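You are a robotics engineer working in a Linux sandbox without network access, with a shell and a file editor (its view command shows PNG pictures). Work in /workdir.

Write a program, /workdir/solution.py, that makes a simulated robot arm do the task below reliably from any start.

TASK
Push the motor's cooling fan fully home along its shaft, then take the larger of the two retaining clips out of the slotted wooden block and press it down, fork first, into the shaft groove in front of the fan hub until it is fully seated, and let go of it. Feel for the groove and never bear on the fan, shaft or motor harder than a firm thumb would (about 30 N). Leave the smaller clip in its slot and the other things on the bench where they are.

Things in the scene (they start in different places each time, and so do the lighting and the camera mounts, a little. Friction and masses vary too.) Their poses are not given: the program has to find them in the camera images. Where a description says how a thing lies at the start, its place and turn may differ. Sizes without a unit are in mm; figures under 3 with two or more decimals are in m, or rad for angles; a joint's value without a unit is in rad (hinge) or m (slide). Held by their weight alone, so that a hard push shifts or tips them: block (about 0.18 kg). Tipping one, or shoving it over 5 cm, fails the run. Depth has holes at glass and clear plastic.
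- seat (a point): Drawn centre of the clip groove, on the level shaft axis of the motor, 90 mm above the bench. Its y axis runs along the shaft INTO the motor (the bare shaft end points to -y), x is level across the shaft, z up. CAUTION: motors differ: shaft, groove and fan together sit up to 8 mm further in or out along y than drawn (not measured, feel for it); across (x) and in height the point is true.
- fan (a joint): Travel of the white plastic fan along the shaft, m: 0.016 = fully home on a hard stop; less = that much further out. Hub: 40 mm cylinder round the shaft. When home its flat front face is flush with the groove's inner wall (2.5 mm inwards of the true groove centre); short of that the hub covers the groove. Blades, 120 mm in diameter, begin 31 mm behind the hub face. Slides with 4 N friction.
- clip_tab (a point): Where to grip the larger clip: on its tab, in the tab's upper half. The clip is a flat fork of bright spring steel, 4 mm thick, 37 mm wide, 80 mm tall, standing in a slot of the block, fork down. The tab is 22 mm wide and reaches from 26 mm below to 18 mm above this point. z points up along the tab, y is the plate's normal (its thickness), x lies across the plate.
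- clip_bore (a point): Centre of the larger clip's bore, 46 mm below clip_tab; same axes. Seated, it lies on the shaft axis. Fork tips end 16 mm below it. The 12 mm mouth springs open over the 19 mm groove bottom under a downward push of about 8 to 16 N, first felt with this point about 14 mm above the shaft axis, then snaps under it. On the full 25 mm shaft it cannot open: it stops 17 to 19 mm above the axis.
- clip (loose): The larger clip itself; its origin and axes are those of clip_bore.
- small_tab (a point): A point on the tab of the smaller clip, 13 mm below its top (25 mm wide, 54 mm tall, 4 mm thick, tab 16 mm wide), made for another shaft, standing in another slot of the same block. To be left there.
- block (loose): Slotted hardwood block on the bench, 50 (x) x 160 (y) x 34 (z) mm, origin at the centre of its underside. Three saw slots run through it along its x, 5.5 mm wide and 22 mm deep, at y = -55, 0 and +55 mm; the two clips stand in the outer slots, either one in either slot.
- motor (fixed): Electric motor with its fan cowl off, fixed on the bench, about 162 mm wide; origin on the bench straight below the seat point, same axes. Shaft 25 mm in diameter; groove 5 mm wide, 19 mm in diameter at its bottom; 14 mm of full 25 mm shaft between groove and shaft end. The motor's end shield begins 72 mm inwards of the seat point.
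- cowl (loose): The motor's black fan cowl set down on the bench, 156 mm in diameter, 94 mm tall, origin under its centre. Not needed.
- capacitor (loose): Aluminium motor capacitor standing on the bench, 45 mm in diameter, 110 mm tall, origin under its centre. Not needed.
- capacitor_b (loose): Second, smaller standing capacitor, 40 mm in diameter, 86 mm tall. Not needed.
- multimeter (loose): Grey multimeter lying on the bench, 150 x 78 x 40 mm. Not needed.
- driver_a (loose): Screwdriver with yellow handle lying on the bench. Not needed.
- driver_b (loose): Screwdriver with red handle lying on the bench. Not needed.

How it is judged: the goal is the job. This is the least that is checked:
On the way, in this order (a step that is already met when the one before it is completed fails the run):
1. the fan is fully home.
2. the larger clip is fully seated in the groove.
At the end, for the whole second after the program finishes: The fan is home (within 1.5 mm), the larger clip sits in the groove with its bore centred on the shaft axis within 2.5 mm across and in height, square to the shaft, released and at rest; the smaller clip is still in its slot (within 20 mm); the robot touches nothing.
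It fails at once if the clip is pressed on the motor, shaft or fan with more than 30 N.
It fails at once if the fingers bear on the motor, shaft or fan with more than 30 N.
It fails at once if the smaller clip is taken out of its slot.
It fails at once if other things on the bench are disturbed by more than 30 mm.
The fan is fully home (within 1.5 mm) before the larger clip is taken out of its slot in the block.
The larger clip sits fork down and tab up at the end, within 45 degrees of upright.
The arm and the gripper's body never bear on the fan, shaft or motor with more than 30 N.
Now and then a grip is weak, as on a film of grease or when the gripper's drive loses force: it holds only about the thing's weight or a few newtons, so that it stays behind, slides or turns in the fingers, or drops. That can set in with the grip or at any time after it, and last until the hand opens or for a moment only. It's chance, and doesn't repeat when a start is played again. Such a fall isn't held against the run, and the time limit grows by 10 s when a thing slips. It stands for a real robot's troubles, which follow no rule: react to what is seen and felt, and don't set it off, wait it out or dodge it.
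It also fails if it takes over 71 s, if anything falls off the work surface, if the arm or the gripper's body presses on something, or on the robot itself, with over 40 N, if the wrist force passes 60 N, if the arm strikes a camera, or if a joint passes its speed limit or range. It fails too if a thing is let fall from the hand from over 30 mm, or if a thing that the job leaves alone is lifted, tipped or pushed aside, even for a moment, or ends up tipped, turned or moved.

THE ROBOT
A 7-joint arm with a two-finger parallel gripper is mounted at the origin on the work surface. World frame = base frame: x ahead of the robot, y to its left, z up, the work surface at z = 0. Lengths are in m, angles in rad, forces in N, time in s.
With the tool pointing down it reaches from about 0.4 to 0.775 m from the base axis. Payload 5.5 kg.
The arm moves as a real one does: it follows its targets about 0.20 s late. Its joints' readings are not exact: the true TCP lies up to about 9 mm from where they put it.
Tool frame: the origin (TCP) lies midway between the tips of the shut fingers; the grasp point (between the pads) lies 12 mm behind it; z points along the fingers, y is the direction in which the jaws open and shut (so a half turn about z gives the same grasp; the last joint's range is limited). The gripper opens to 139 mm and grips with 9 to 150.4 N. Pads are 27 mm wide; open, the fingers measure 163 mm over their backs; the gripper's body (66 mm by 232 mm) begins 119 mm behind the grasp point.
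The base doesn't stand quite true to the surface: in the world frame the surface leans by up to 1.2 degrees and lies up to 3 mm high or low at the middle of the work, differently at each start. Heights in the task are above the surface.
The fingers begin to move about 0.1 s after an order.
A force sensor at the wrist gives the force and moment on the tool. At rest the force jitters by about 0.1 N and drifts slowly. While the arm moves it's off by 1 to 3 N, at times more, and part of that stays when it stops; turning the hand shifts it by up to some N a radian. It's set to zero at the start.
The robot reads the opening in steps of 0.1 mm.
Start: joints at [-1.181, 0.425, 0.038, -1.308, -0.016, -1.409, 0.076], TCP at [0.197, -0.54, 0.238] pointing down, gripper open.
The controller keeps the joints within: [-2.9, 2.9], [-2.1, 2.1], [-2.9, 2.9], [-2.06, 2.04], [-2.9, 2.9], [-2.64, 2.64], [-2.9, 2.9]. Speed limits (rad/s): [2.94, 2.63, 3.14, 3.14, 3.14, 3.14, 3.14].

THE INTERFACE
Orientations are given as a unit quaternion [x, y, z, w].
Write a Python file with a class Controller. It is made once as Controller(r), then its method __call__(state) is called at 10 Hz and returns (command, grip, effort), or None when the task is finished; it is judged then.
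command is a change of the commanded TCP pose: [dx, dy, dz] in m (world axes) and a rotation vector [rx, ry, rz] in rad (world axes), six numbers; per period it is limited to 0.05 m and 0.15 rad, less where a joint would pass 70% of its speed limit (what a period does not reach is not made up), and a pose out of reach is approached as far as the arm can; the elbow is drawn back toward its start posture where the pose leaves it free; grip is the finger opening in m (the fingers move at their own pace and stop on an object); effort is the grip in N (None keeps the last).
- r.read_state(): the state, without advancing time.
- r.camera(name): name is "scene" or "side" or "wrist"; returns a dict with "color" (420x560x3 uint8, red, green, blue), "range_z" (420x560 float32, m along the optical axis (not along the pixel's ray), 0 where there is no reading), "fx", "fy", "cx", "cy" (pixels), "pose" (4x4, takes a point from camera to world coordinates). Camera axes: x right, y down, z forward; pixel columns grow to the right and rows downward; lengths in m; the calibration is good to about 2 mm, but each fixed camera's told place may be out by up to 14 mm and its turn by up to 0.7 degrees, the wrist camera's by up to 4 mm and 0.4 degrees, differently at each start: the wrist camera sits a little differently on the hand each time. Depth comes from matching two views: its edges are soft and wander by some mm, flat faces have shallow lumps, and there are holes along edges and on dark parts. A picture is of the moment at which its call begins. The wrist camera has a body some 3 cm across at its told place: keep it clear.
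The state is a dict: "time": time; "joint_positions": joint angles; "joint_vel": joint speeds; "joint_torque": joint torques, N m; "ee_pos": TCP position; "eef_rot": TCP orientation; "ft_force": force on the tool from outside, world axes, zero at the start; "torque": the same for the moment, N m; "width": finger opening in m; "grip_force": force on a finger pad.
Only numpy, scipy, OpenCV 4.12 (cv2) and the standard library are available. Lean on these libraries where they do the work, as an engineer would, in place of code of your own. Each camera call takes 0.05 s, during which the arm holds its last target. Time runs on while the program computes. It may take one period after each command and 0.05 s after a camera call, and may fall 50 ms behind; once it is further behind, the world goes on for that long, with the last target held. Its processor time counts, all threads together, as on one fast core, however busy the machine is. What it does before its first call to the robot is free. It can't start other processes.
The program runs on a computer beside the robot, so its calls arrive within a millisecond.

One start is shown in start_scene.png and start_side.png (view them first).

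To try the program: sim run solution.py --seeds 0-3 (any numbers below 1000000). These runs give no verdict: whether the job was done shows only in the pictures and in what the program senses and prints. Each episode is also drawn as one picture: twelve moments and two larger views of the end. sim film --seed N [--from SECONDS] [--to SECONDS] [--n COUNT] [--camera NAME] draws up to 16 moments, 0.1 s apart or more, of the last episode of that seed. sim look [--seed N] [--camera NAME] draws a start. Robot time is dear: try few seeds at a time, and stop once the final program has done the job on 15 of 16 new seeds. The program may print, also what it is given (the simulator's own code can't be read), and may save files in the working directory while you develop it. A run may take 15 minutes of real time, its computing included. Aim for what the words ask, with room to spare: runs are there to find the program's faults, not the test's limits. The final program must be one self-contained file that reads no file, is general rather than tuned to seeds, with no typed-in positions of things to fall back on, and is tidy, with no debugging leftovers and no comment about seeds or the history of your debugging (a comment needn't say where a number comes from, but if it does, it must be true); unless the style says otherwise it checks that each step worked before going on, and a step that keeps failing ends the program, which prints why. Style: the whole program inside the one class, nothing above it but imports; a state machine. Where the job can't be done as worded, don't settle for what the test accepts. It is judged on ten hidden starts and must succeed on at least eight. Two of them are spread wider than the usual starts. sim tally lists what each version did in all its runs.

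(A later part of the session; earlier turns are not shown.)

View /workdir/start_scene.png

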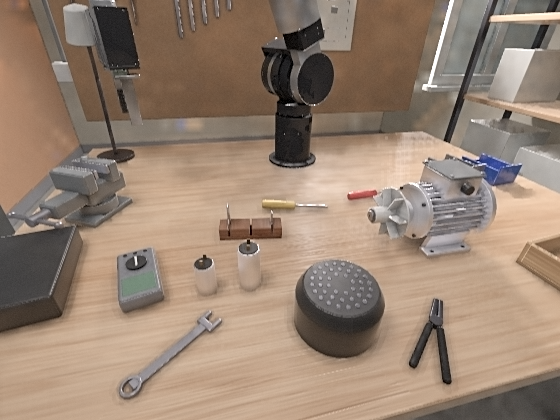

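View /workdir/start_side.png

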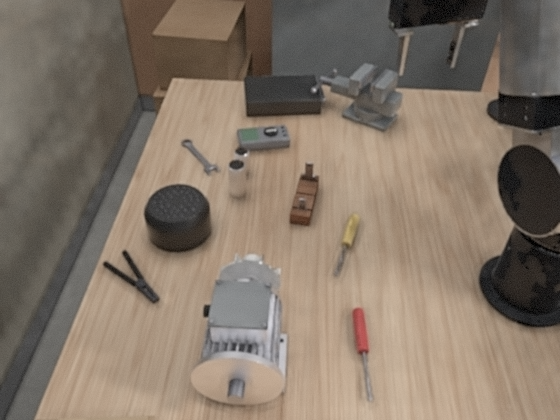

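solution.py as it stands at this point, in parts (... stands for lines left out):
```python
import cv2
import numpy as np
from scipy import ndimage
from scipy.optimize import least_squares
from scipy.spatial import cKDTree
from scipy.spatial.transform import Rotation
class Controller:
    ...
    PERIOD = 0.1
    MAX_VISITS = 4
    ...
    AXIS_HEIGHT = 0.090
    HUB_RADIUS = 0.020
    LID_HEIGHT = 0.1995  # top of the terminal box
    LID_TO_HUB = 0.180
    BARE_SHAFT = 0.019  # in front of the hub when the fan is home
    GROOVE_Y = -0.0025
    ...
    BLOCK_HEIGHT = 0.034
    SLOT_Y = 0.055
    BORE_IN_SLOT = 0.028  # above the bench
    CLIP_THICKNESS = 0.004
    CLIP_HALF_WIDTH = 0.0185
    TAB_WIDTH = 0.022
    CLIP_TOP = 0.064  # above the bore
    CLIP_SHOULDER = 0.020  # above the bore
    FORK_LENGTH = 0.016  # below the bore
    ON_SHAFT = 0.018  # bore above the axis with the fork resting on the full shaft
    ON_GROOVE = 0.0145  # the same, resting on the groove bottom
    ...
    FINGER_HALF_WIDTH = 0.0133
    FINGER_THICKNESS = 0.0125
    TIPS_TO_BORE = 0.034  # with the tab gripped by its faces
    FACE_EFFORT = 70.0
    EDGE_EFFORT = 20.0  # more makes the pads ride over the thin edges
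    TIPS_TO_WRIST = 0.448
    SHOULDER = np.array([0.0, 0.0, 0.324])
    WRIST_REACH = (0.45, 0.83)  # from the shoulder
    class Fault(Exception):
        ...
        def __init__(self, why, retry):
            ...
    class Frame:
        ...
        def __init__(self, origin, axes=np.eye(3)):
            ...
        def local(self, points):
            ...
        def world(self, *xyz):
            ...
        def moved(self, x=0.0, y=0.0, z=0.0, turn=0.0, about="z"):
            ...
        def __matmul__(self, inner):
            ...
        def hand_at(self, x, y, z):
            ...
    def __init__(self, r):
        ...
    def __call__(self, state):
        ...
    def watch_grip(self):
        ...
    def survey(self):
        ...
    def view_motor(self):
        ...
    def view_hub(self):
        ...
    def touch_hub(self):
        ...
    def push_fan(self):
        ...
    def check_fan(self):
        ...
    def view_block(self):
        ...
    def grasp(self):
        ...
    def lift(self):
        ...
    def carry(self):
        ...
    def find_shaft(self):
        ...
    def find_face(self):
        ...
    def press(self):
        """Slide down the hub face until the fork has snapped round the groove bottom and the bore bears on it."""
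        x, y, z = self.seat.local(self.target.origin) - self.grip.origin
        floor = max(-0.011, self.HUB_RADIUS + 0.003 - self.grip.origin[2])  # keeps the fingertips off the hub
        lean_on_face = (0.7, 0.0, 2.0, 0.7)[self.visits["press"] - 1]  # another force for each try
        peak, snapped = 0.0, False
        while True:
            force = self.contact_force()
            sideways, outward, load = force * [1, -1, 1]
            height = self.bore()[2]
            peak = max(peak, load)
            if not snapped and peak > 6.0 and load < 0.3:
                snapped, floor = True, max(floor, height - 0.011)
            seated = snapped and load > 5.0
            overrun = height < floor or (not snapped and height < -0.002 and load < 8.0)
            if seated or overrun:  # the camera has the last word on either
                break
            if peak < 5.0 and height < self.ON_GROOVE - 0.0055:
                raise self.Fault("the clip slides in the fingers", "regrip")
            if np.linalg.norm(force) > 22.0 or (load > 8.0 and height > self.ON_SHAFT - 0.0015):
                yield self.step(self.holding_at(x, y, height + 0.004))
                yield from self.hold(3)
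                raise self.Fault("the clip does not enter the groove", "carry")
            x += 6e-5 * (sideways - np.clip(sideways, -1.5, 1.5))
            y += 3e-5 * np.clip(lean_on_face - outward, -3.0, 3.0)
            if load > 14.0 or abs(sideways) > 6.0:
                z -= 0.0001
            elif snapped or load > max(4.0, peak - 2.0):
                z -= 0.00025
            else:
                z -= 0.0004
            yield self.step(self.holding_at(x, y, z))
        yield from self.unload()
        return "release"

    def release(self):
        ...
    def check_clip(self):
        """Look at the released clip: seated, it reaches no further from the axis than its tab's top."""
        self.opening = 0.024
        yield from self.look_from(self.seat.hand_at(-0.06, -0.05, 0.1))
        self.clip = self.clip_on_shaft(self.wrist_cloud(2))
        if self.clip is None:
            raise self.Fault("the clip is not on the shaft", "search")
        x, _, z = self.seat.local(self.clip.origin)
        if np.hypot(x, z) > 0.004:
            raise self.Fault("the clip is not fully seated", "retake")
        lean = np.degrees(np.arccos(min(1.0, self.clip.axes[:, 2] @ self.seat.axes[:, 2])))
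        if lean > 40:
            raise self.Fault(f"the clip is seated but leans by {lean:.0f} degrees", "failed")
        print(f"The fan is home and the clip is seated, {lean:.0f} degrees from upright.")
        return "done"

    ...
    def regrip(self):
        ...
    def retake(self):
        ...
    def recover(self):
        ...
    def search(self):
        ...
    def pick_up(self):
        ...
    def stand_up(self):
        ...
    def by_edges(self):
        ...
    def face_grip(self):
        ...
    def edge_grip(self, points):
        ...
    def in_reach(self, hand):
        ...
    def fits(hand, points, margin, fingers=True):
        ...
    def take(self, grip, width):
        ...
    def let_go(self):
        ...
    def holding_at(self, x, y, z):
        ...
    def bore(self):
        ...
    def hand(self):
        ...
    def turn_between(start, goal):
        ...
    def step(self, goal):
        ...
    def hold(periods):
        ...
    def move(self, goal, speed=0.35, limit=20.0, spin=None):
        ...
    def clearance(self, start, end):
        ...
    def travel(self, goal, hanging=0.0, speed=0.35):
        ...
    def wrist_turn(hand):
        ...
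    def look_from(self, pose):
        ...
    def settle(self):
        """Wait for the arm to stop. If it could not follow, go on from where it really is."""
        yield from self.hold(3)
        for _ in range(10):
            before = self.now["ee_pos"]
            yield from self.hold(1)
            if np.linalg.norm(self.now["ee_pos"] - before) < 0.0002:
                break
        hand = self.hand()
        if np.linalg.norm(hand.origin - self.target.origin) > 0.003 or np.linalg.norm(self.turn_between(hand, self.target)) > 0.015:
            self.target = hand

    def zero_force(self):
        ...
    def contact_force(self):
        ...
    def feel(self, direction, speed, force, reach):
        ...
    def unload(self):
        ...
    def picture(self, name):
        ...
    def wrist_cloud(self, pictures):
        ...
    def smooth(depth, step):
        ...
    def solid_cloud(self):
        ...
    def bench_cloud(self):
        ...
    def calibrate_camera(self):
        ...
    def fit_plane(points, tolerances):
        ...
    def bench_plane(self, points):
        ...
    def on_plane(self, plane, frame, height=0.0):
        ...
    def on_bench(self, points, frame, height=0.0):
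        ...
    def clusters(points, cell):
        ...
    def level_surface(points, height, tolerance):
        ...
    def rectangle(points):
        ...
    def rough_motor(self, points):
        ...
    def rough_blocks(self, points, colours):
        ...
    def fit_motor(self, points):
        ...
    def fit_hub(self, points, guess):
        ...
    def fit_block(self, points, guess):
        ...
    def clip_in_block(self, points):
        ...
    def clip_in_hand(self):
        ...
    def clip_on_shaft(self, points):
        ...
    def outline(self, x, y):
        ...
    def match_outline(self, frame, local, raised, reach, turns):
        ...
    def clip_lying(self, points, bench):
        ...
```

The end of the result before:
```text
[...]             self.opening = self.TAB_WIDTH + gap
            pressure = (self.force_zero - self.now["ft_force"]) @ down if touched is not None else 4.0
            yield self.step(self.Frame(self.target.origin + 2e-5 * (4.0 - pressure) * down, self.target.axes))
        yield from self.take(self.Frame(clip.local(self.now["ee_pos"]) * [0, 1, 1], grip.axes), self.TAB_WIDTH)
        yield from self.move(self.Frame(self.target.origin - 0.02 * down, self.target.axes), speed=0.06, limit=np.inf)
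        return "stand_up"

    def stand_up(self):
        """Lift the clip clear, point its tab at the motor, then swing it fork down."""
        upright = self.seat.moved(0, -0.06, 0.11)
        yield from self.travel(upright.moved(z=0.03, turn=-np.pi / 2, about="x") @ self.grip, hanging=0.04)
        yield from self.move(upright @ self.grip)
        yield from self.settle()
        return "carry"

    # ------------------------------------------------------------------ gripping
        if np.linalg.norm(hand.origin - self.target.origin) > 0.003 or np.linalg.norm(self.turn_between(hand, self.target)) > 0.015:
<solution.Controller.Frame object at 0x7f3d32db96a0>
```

```bash
cd /workdir; python3 - <<'E'
s=open('solution.py').read()
def rep(a,b):
    global s
    assert s.count(a)==1,a
    s=s.replace(a,b)
rep("seated = snapped and load > 5.0\n","seated = (snapped and load > 5.0) or (height < 0.004 and load > 17.0)\n")
rep("np.hypot(x, z) > 0.004","np.hypot(x, z) > 0.003")
rep('''        if np.linalg.norm(hand.origin - self.target.origin) > 0.003 or np.linalg.norm(self.turn_between(hand, self.target)) > 0.015:
''','''        off_place = np.linalg.norm(hand.origin - self.target.origin) > 0.003
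        if off_place or np.linalg.norm(self.turn_between(hand, self.target)) > 0.015:
''')
open('solution.py','w').write(s)
E
sim run solution.py --seeds 100-107
```

```text
seed 100: ran (43.4 s)
  peaks (forces smoothed over 0.04 s; joint_speed as a share of its limit): {'wrist_N': 11.89, 'joint_speed': 0.3}
  printed:
    The fan is home and the clip is seated, 0 degrees from upright.
seed 101: ran (43.6 s)
  peaks (forces smoothed over 0.04 s; joint_speed as a share of its limit): {'wrist_N': 14.79, 'joint_speed': 0.18}
  printed:
    The fan is home and the clip is seated, 0 degrees from upright.
seed 102: ran (41.9 s)
  peaks (forces smoothed over 0.04 s; joint_speed as a share of its limit): {'wrist_N': 14.04, 'joint_speed': 0.25}
  printed:
    The fan is home and the clip is seated, 0 degrees from upright.
seed 103: ran (45.7 s)
  peaks (forces smoothed over 0.04 s; joint_speed as a share of its limit): {'wrist_N': 16.57, 'joint_speed': 0.25}
  printed:
    The fan is home and the clip is seated, 0 degrees from upright.
seed 104: ran (48.3 s)
  peaks (forces smoothed over 0.04 s; joint_speed as a share of its limit): {'wrist_N': 13.29, 'joint_speed': 0.22}
  printed:
    37.0 s, press: the clip slides in the fingers.
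    The fan is home and the clip is seated, 1 degrees from upright.
seed 105: ran (44.8 s)
  peaks (forces smoothed over 0.04 s; joint_speed as a share of its limit): {'wrist_N': 12.93, 'joint_speed': 0.23}
  printed:
    The fan is home and the clip is seated, 0 degrees from upright.
seed 106: ran (50.0 s)
  peaks (forces smoothed over 0.04 s; joint_speed as a share of its limit): {'wrist_N': 13.5, 'joint_speed': 0.19}
  printed:
    38.4 s, press: the clip slides in the fingers.
    The fan is home and the clip is seated, 2 degrees from upright.
seed 107: ran (45.9 s)
  peaks (forces smoothed over 0.04 s; joint_speed as a share of its limit): {'wrist_N': 14.44, 'joint_speed': 0.18}
  printed:
    The fan is home and the clip is seated, 1 degrees from upright.
seed 100 drawn, picture: /workdir/pics/film_57_100.png
seed 101 drawn, picture: /workdir/pics/film_57_101.png
seed 102 drawn, picture: /workdir/pics/film_57_102.png
seed 103 drawn, picture: /workdir/pics/film_57_103.png
seed 104 drawn, picture: /workdir/pics/film_57_104.png
seed 105 drawn, picture: /workdir/pics/film_57_105.png
seed 106 drawn, picture: /workdir/pics/film_57_106.png
seed 107 drawn, picture: /workdir/pics/film_57_107.png
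8 run
```

```bash
cd /workdir; sim run solution.py --seeds 108-115; cat > dev/mont.py <<'E'
import cv2,glob,numpy as np,sys
T=[]
for s in range(int(sys.argv[1]),int(sys.argv[1])+8):
    im=cv2.imread(sorted(glob.glob('pics/film_*_%d.png'%s))[-1])
    a=cv2.resize(im[0:225,0:300][60:200,20:290],None,fx=1.3,fy=1.3);b=cv2.resize(im[450:675,900:1200][60:200,20:290],None,fx=1.3,fy=1.3)
    w=cv2.resize(im[675+40:675+300,60:600],(600,364)) 
    t=np.hstack([np.vstack([a,b]),w]);cv2.putText(t,str(s),(360,25),0,.8,(0,0,255),2);T.append(t)
cv2.imwrite(sys.argv[2],np.vstack([np.hstack(T[i:i+2]) for i in range(0,8,2)]))
E
python3 dev/mont.py 100 pics/a.png; python3 dev/mont.py 108 pics/b.png
```

View /workdir/pics/a.png

View /workdir/pics/b.png

```text
seed 108: ran (44.4 s)
  peaks (forces smoothed over 0.04 s; joint_speed as a share of its limit): {'wrist_N': 14.69, 'joint_speed': 0.3}
  printed:
    The fan is home and the clip is seated, 0 degrees from upright.
seed 109: ran (45.3 s)
  peaks (forces smoothed over 0.04 s; joint_speed as a share of its limit): {'wrist_N': 13.63, 'joint_speed': 0.39}
  printed:
    The fan is home and the clip is seated, 1 degrees from upright.
seed 110: ran (50.6 s)
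  peaks (forces smoothed over 0.04 s; joint_speed as a share of its limit): {'wrist_N': 13.48, 'joint_speed': 0.21}
  printed:
    35.8 s, press: the clip slides in the fingers.
    39.1 s, press: the clip slides in the fingers.
    The fan is home and the clip is seated, 2 degrees from upright.
seed 111: ran (44.0 s)
  peaks (forces smoothed over 0.04 s; joint_speed as a share of its limit): {'wrist_N': 12.67, 'joint_speed': 0.19}
  printed:
    The fan is home and the clip is seated, 1 degrees from upright.
seed 112: ran (45.7 s)
  peaks (forces smoothed over 0.04 s; joint_speed as a share of its limit): {'wrist_N': 14.22, 'joint_speed': 0.31}
  printed:
    The fan is home and the clip is seated, 0 degrees from upright.
seed 113: ran (45.0 s)
  peaks (forces smoothed over 0.04 s; joint_speed as a share of its limit): {'wrist_N': 13.04, 'joint_speed': 0.19}
  printed:
    The fan is home and the clip is seated, 1 degrees from upright.
seed 114: ran (42.7 s)
  peaks (forces smoothed over 0.04 s; joint_speed as a share of its limit): {'wrist_N': 12.94, 'joint_speed': 0.2}
  printed:
    The fan is home and the clip is seated, 0 degrees from upright.
seed 115: ran (47.2 s)
  peaks (forces smoothed over 0.04 s; joint_speed as a share of its limit): {'wrist_N': 14.58, 'joint_speed': 0.19}
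  printed:
    The fan is home and the clip is seated, 1 degrees from upright.
seed 108 drawn, picture: /workdir/pics/film_65_108.png
seed 109 drawn, picture: /workdir/pics/film_65_109.png
seed 110 drawn, picture: /workdir/pics/film_65_110.png
seed 111 drawn, picture: /workdir/pics/film_65_111.png
seed 112 drawn, picture: /workdir/pics/film_65_112.png
seed 113 drawn, picture: /workdir/pics/film_65_113.png
seed 114 drawn, picture: /workdir/pics/film_65_114.png
seed 115 drawn, picture: /workdir/pics/film_65_115.png
8 run
```

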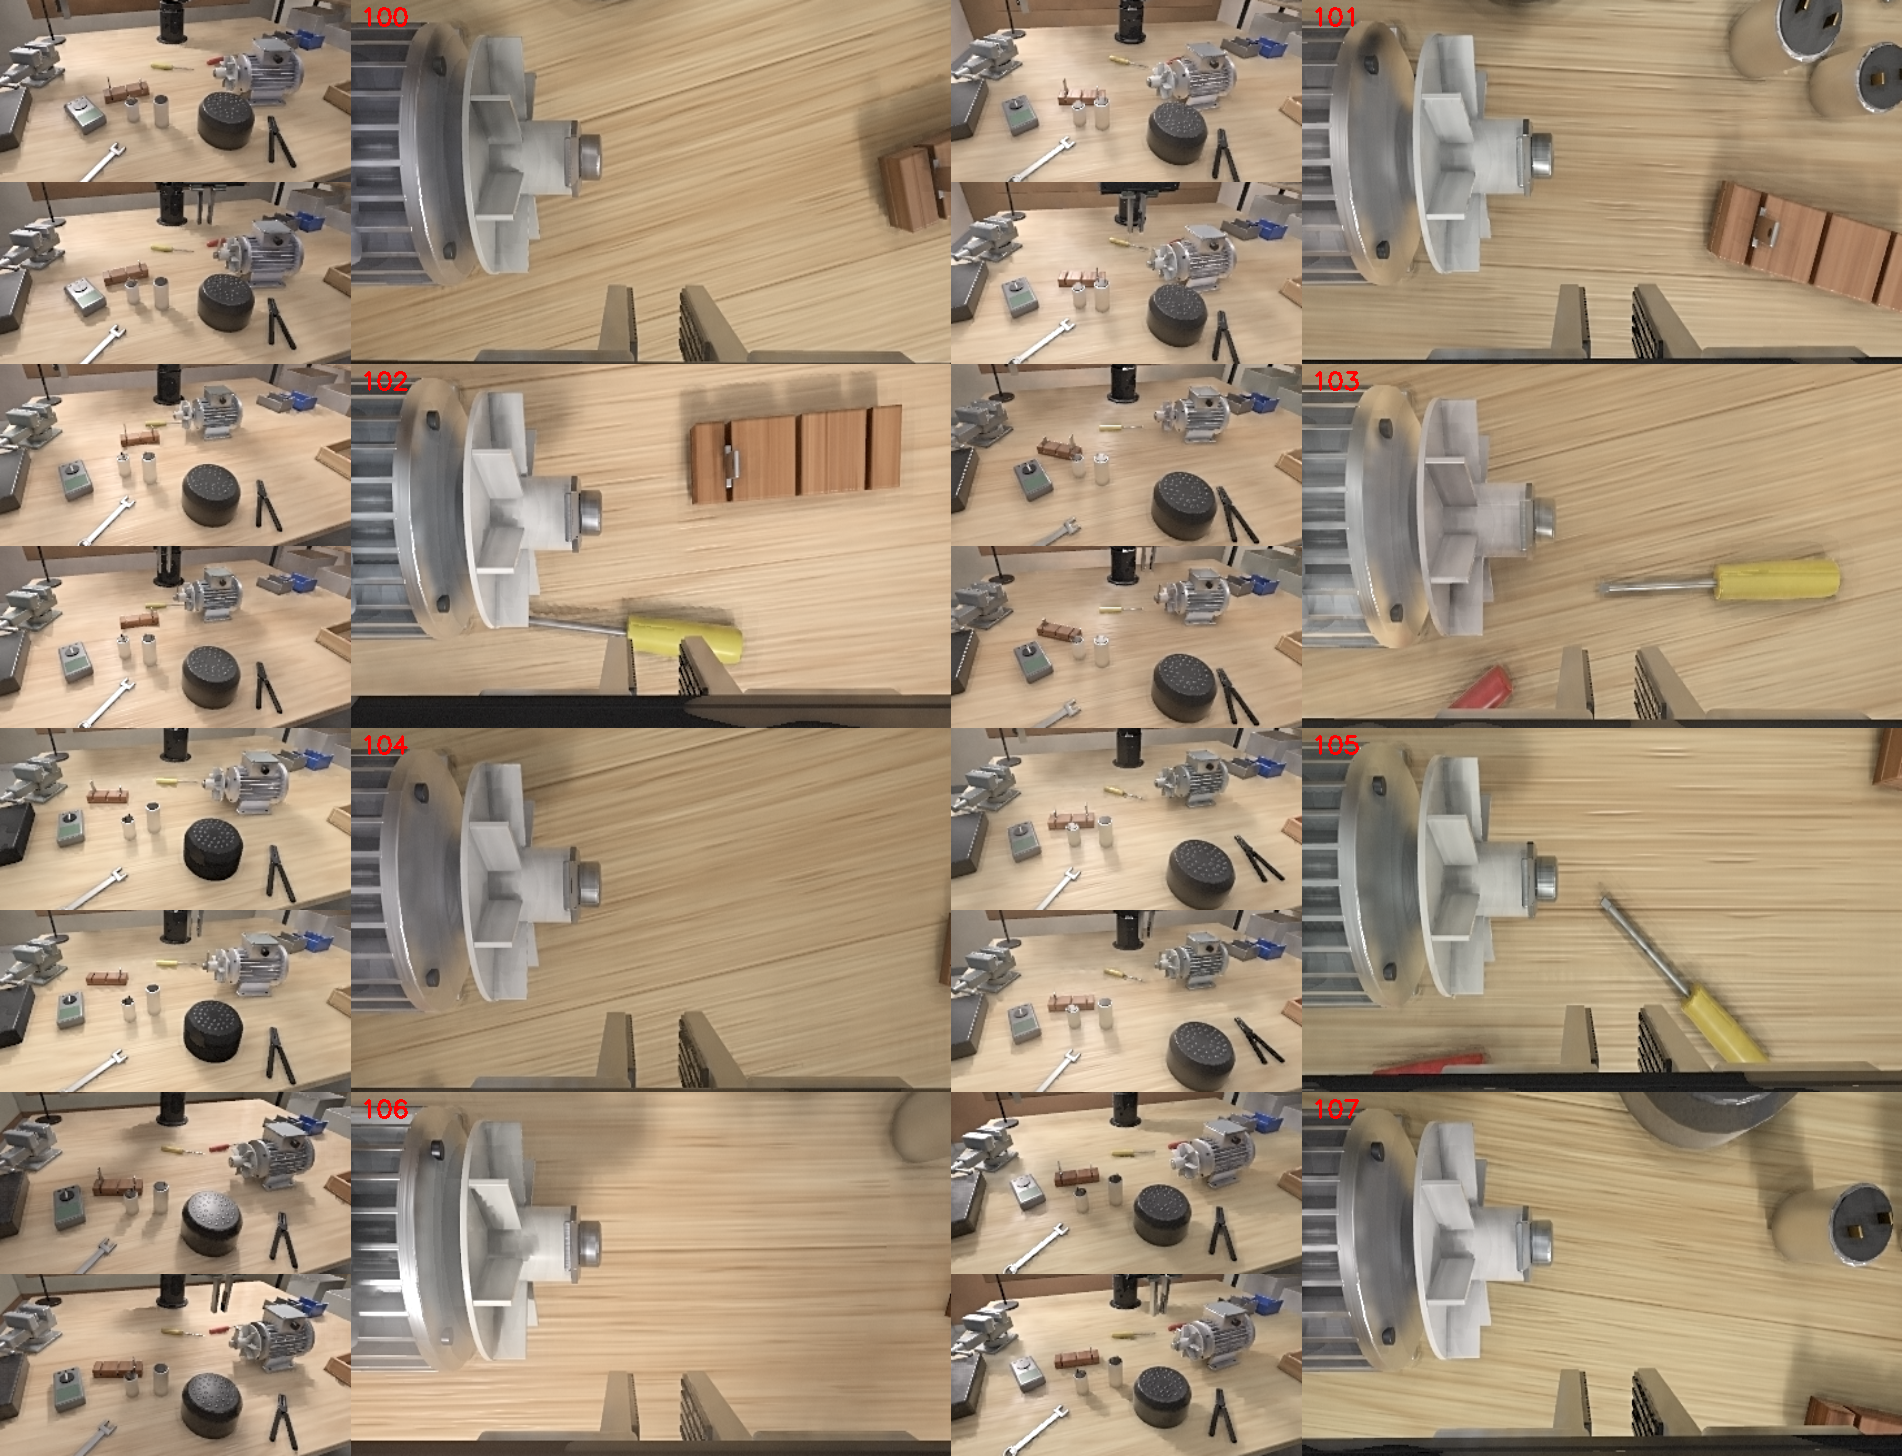

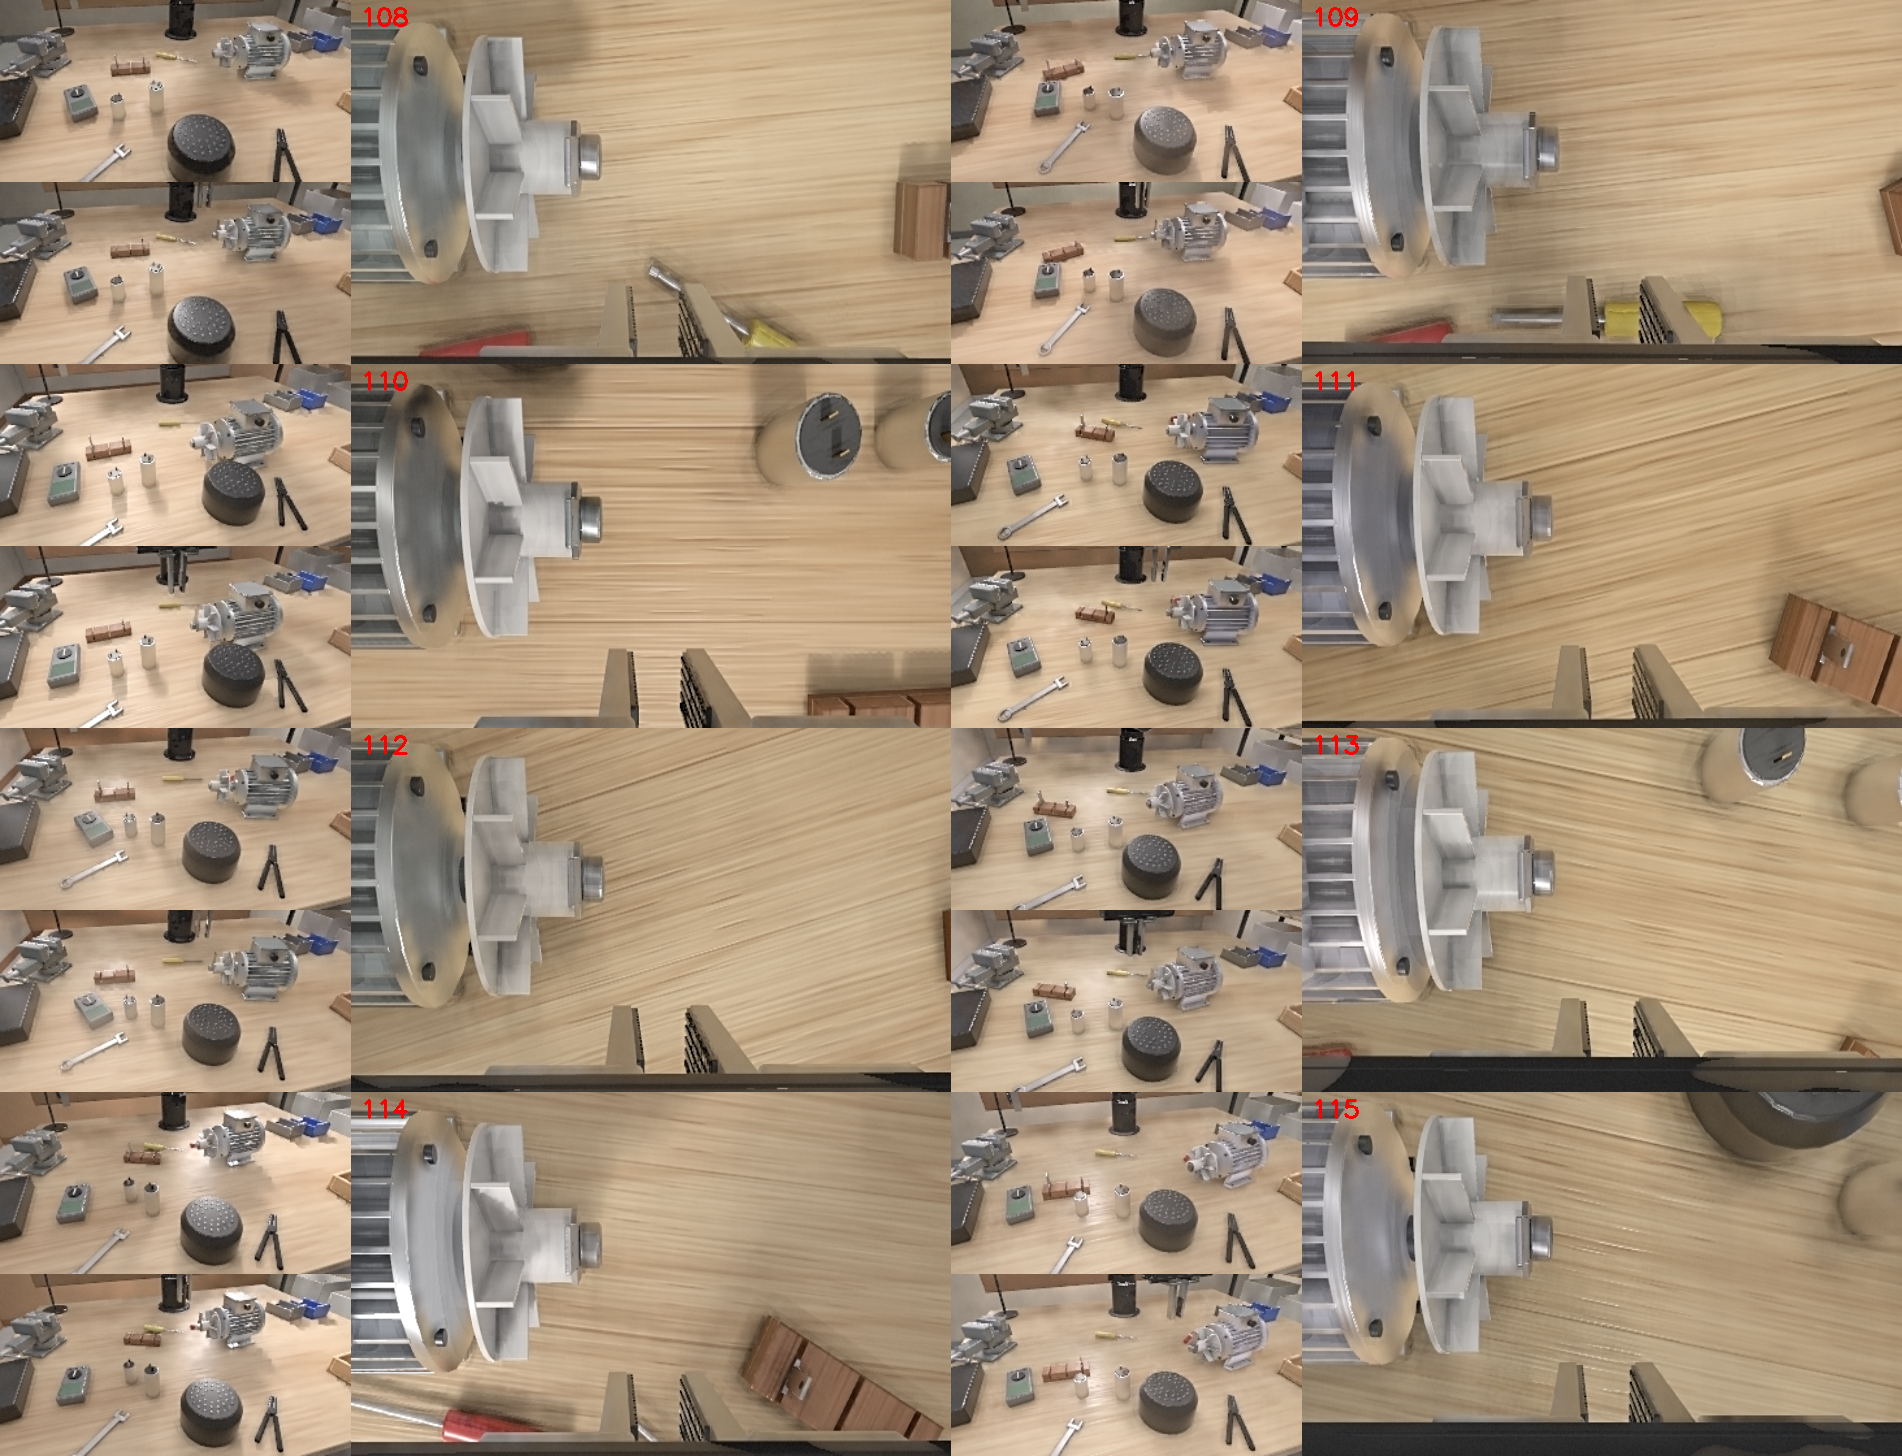

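```bash
cd /workdir; sim tally | cut -c1-220 | tail -50; grep -n -i -E "seed|open\(|pickle|debug" solution.py; wc -l solution.py; rm -rf data __pycache__
```

```text
versions 1-10: 33 runs
version 11, dev/t.py: 1 runs, on seeds 5; peak wrist force 13 N, highest fall 92 mm, largest shift of a thing to be left alone 2 mm
version 12, dev/t.py: 1 runs, on seeds 5; peak wrist force 60 N, highest fall 92 mm, largest shift of a thing to be left alone 2 mm
version 13, dev/t.py: 1 runs, on seeds 5; peak wrist force 22 N, highest fall 119 mm, largest shift of a thing to be left alone 2 mm
version 14, dev/t.py: 1 runs, on seeds 5; peak wrist force 22 N, highest fall 119 mm, largest shift of a thing to be left alone 2 mm
version 15, dev/t.py: 4 runs, on seeds 4-7; peak wrist force 62 N, highest fall 121 mm, largest shift of a thing to be left alone 26 mm
version 16, dev/t.py: 3 runs, on seeds 4,6-7; peak wrist force 16 N, highest fall 121 mm, largest shift of a thing to be left alone 25 mm
version 17, dev/t.py: 1 runs, on seeds 13; peak wrist force 13 N, highest fall 0 mm, largest shift of a thing to be left alone 6 mm
version 18, dev/t.py: 1 runs, on seeds 14; peak wrist force 13 N, highest fall 0 mm, largest shift of a thing to be left alone 2 mm
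version 19, dev/t.py: 1 runs, on seeds 15; peak wrist force 14 N, highest fall 3 mm, largest shift of a thing to be left alone 2 mm
version 20, dev/t.py: 1 runs, on seeds 16; peak wrist force 13 N, highest fall 0 mm, largest shift of a thing to be left alone 3 mm
version 21, dev/t.py: 1 runs, on seeds 17; peak wrist force 15 N, highest fall 56 mm, largest shift of a thing to be left alone 4 mm
version 22, solution.py as it stands: 16 runs, on seeds 100-115; peak wrist force 17 N, highest fall 0 mm, largest shift of a thing to be left alone 4 mm
866 solution.py
```

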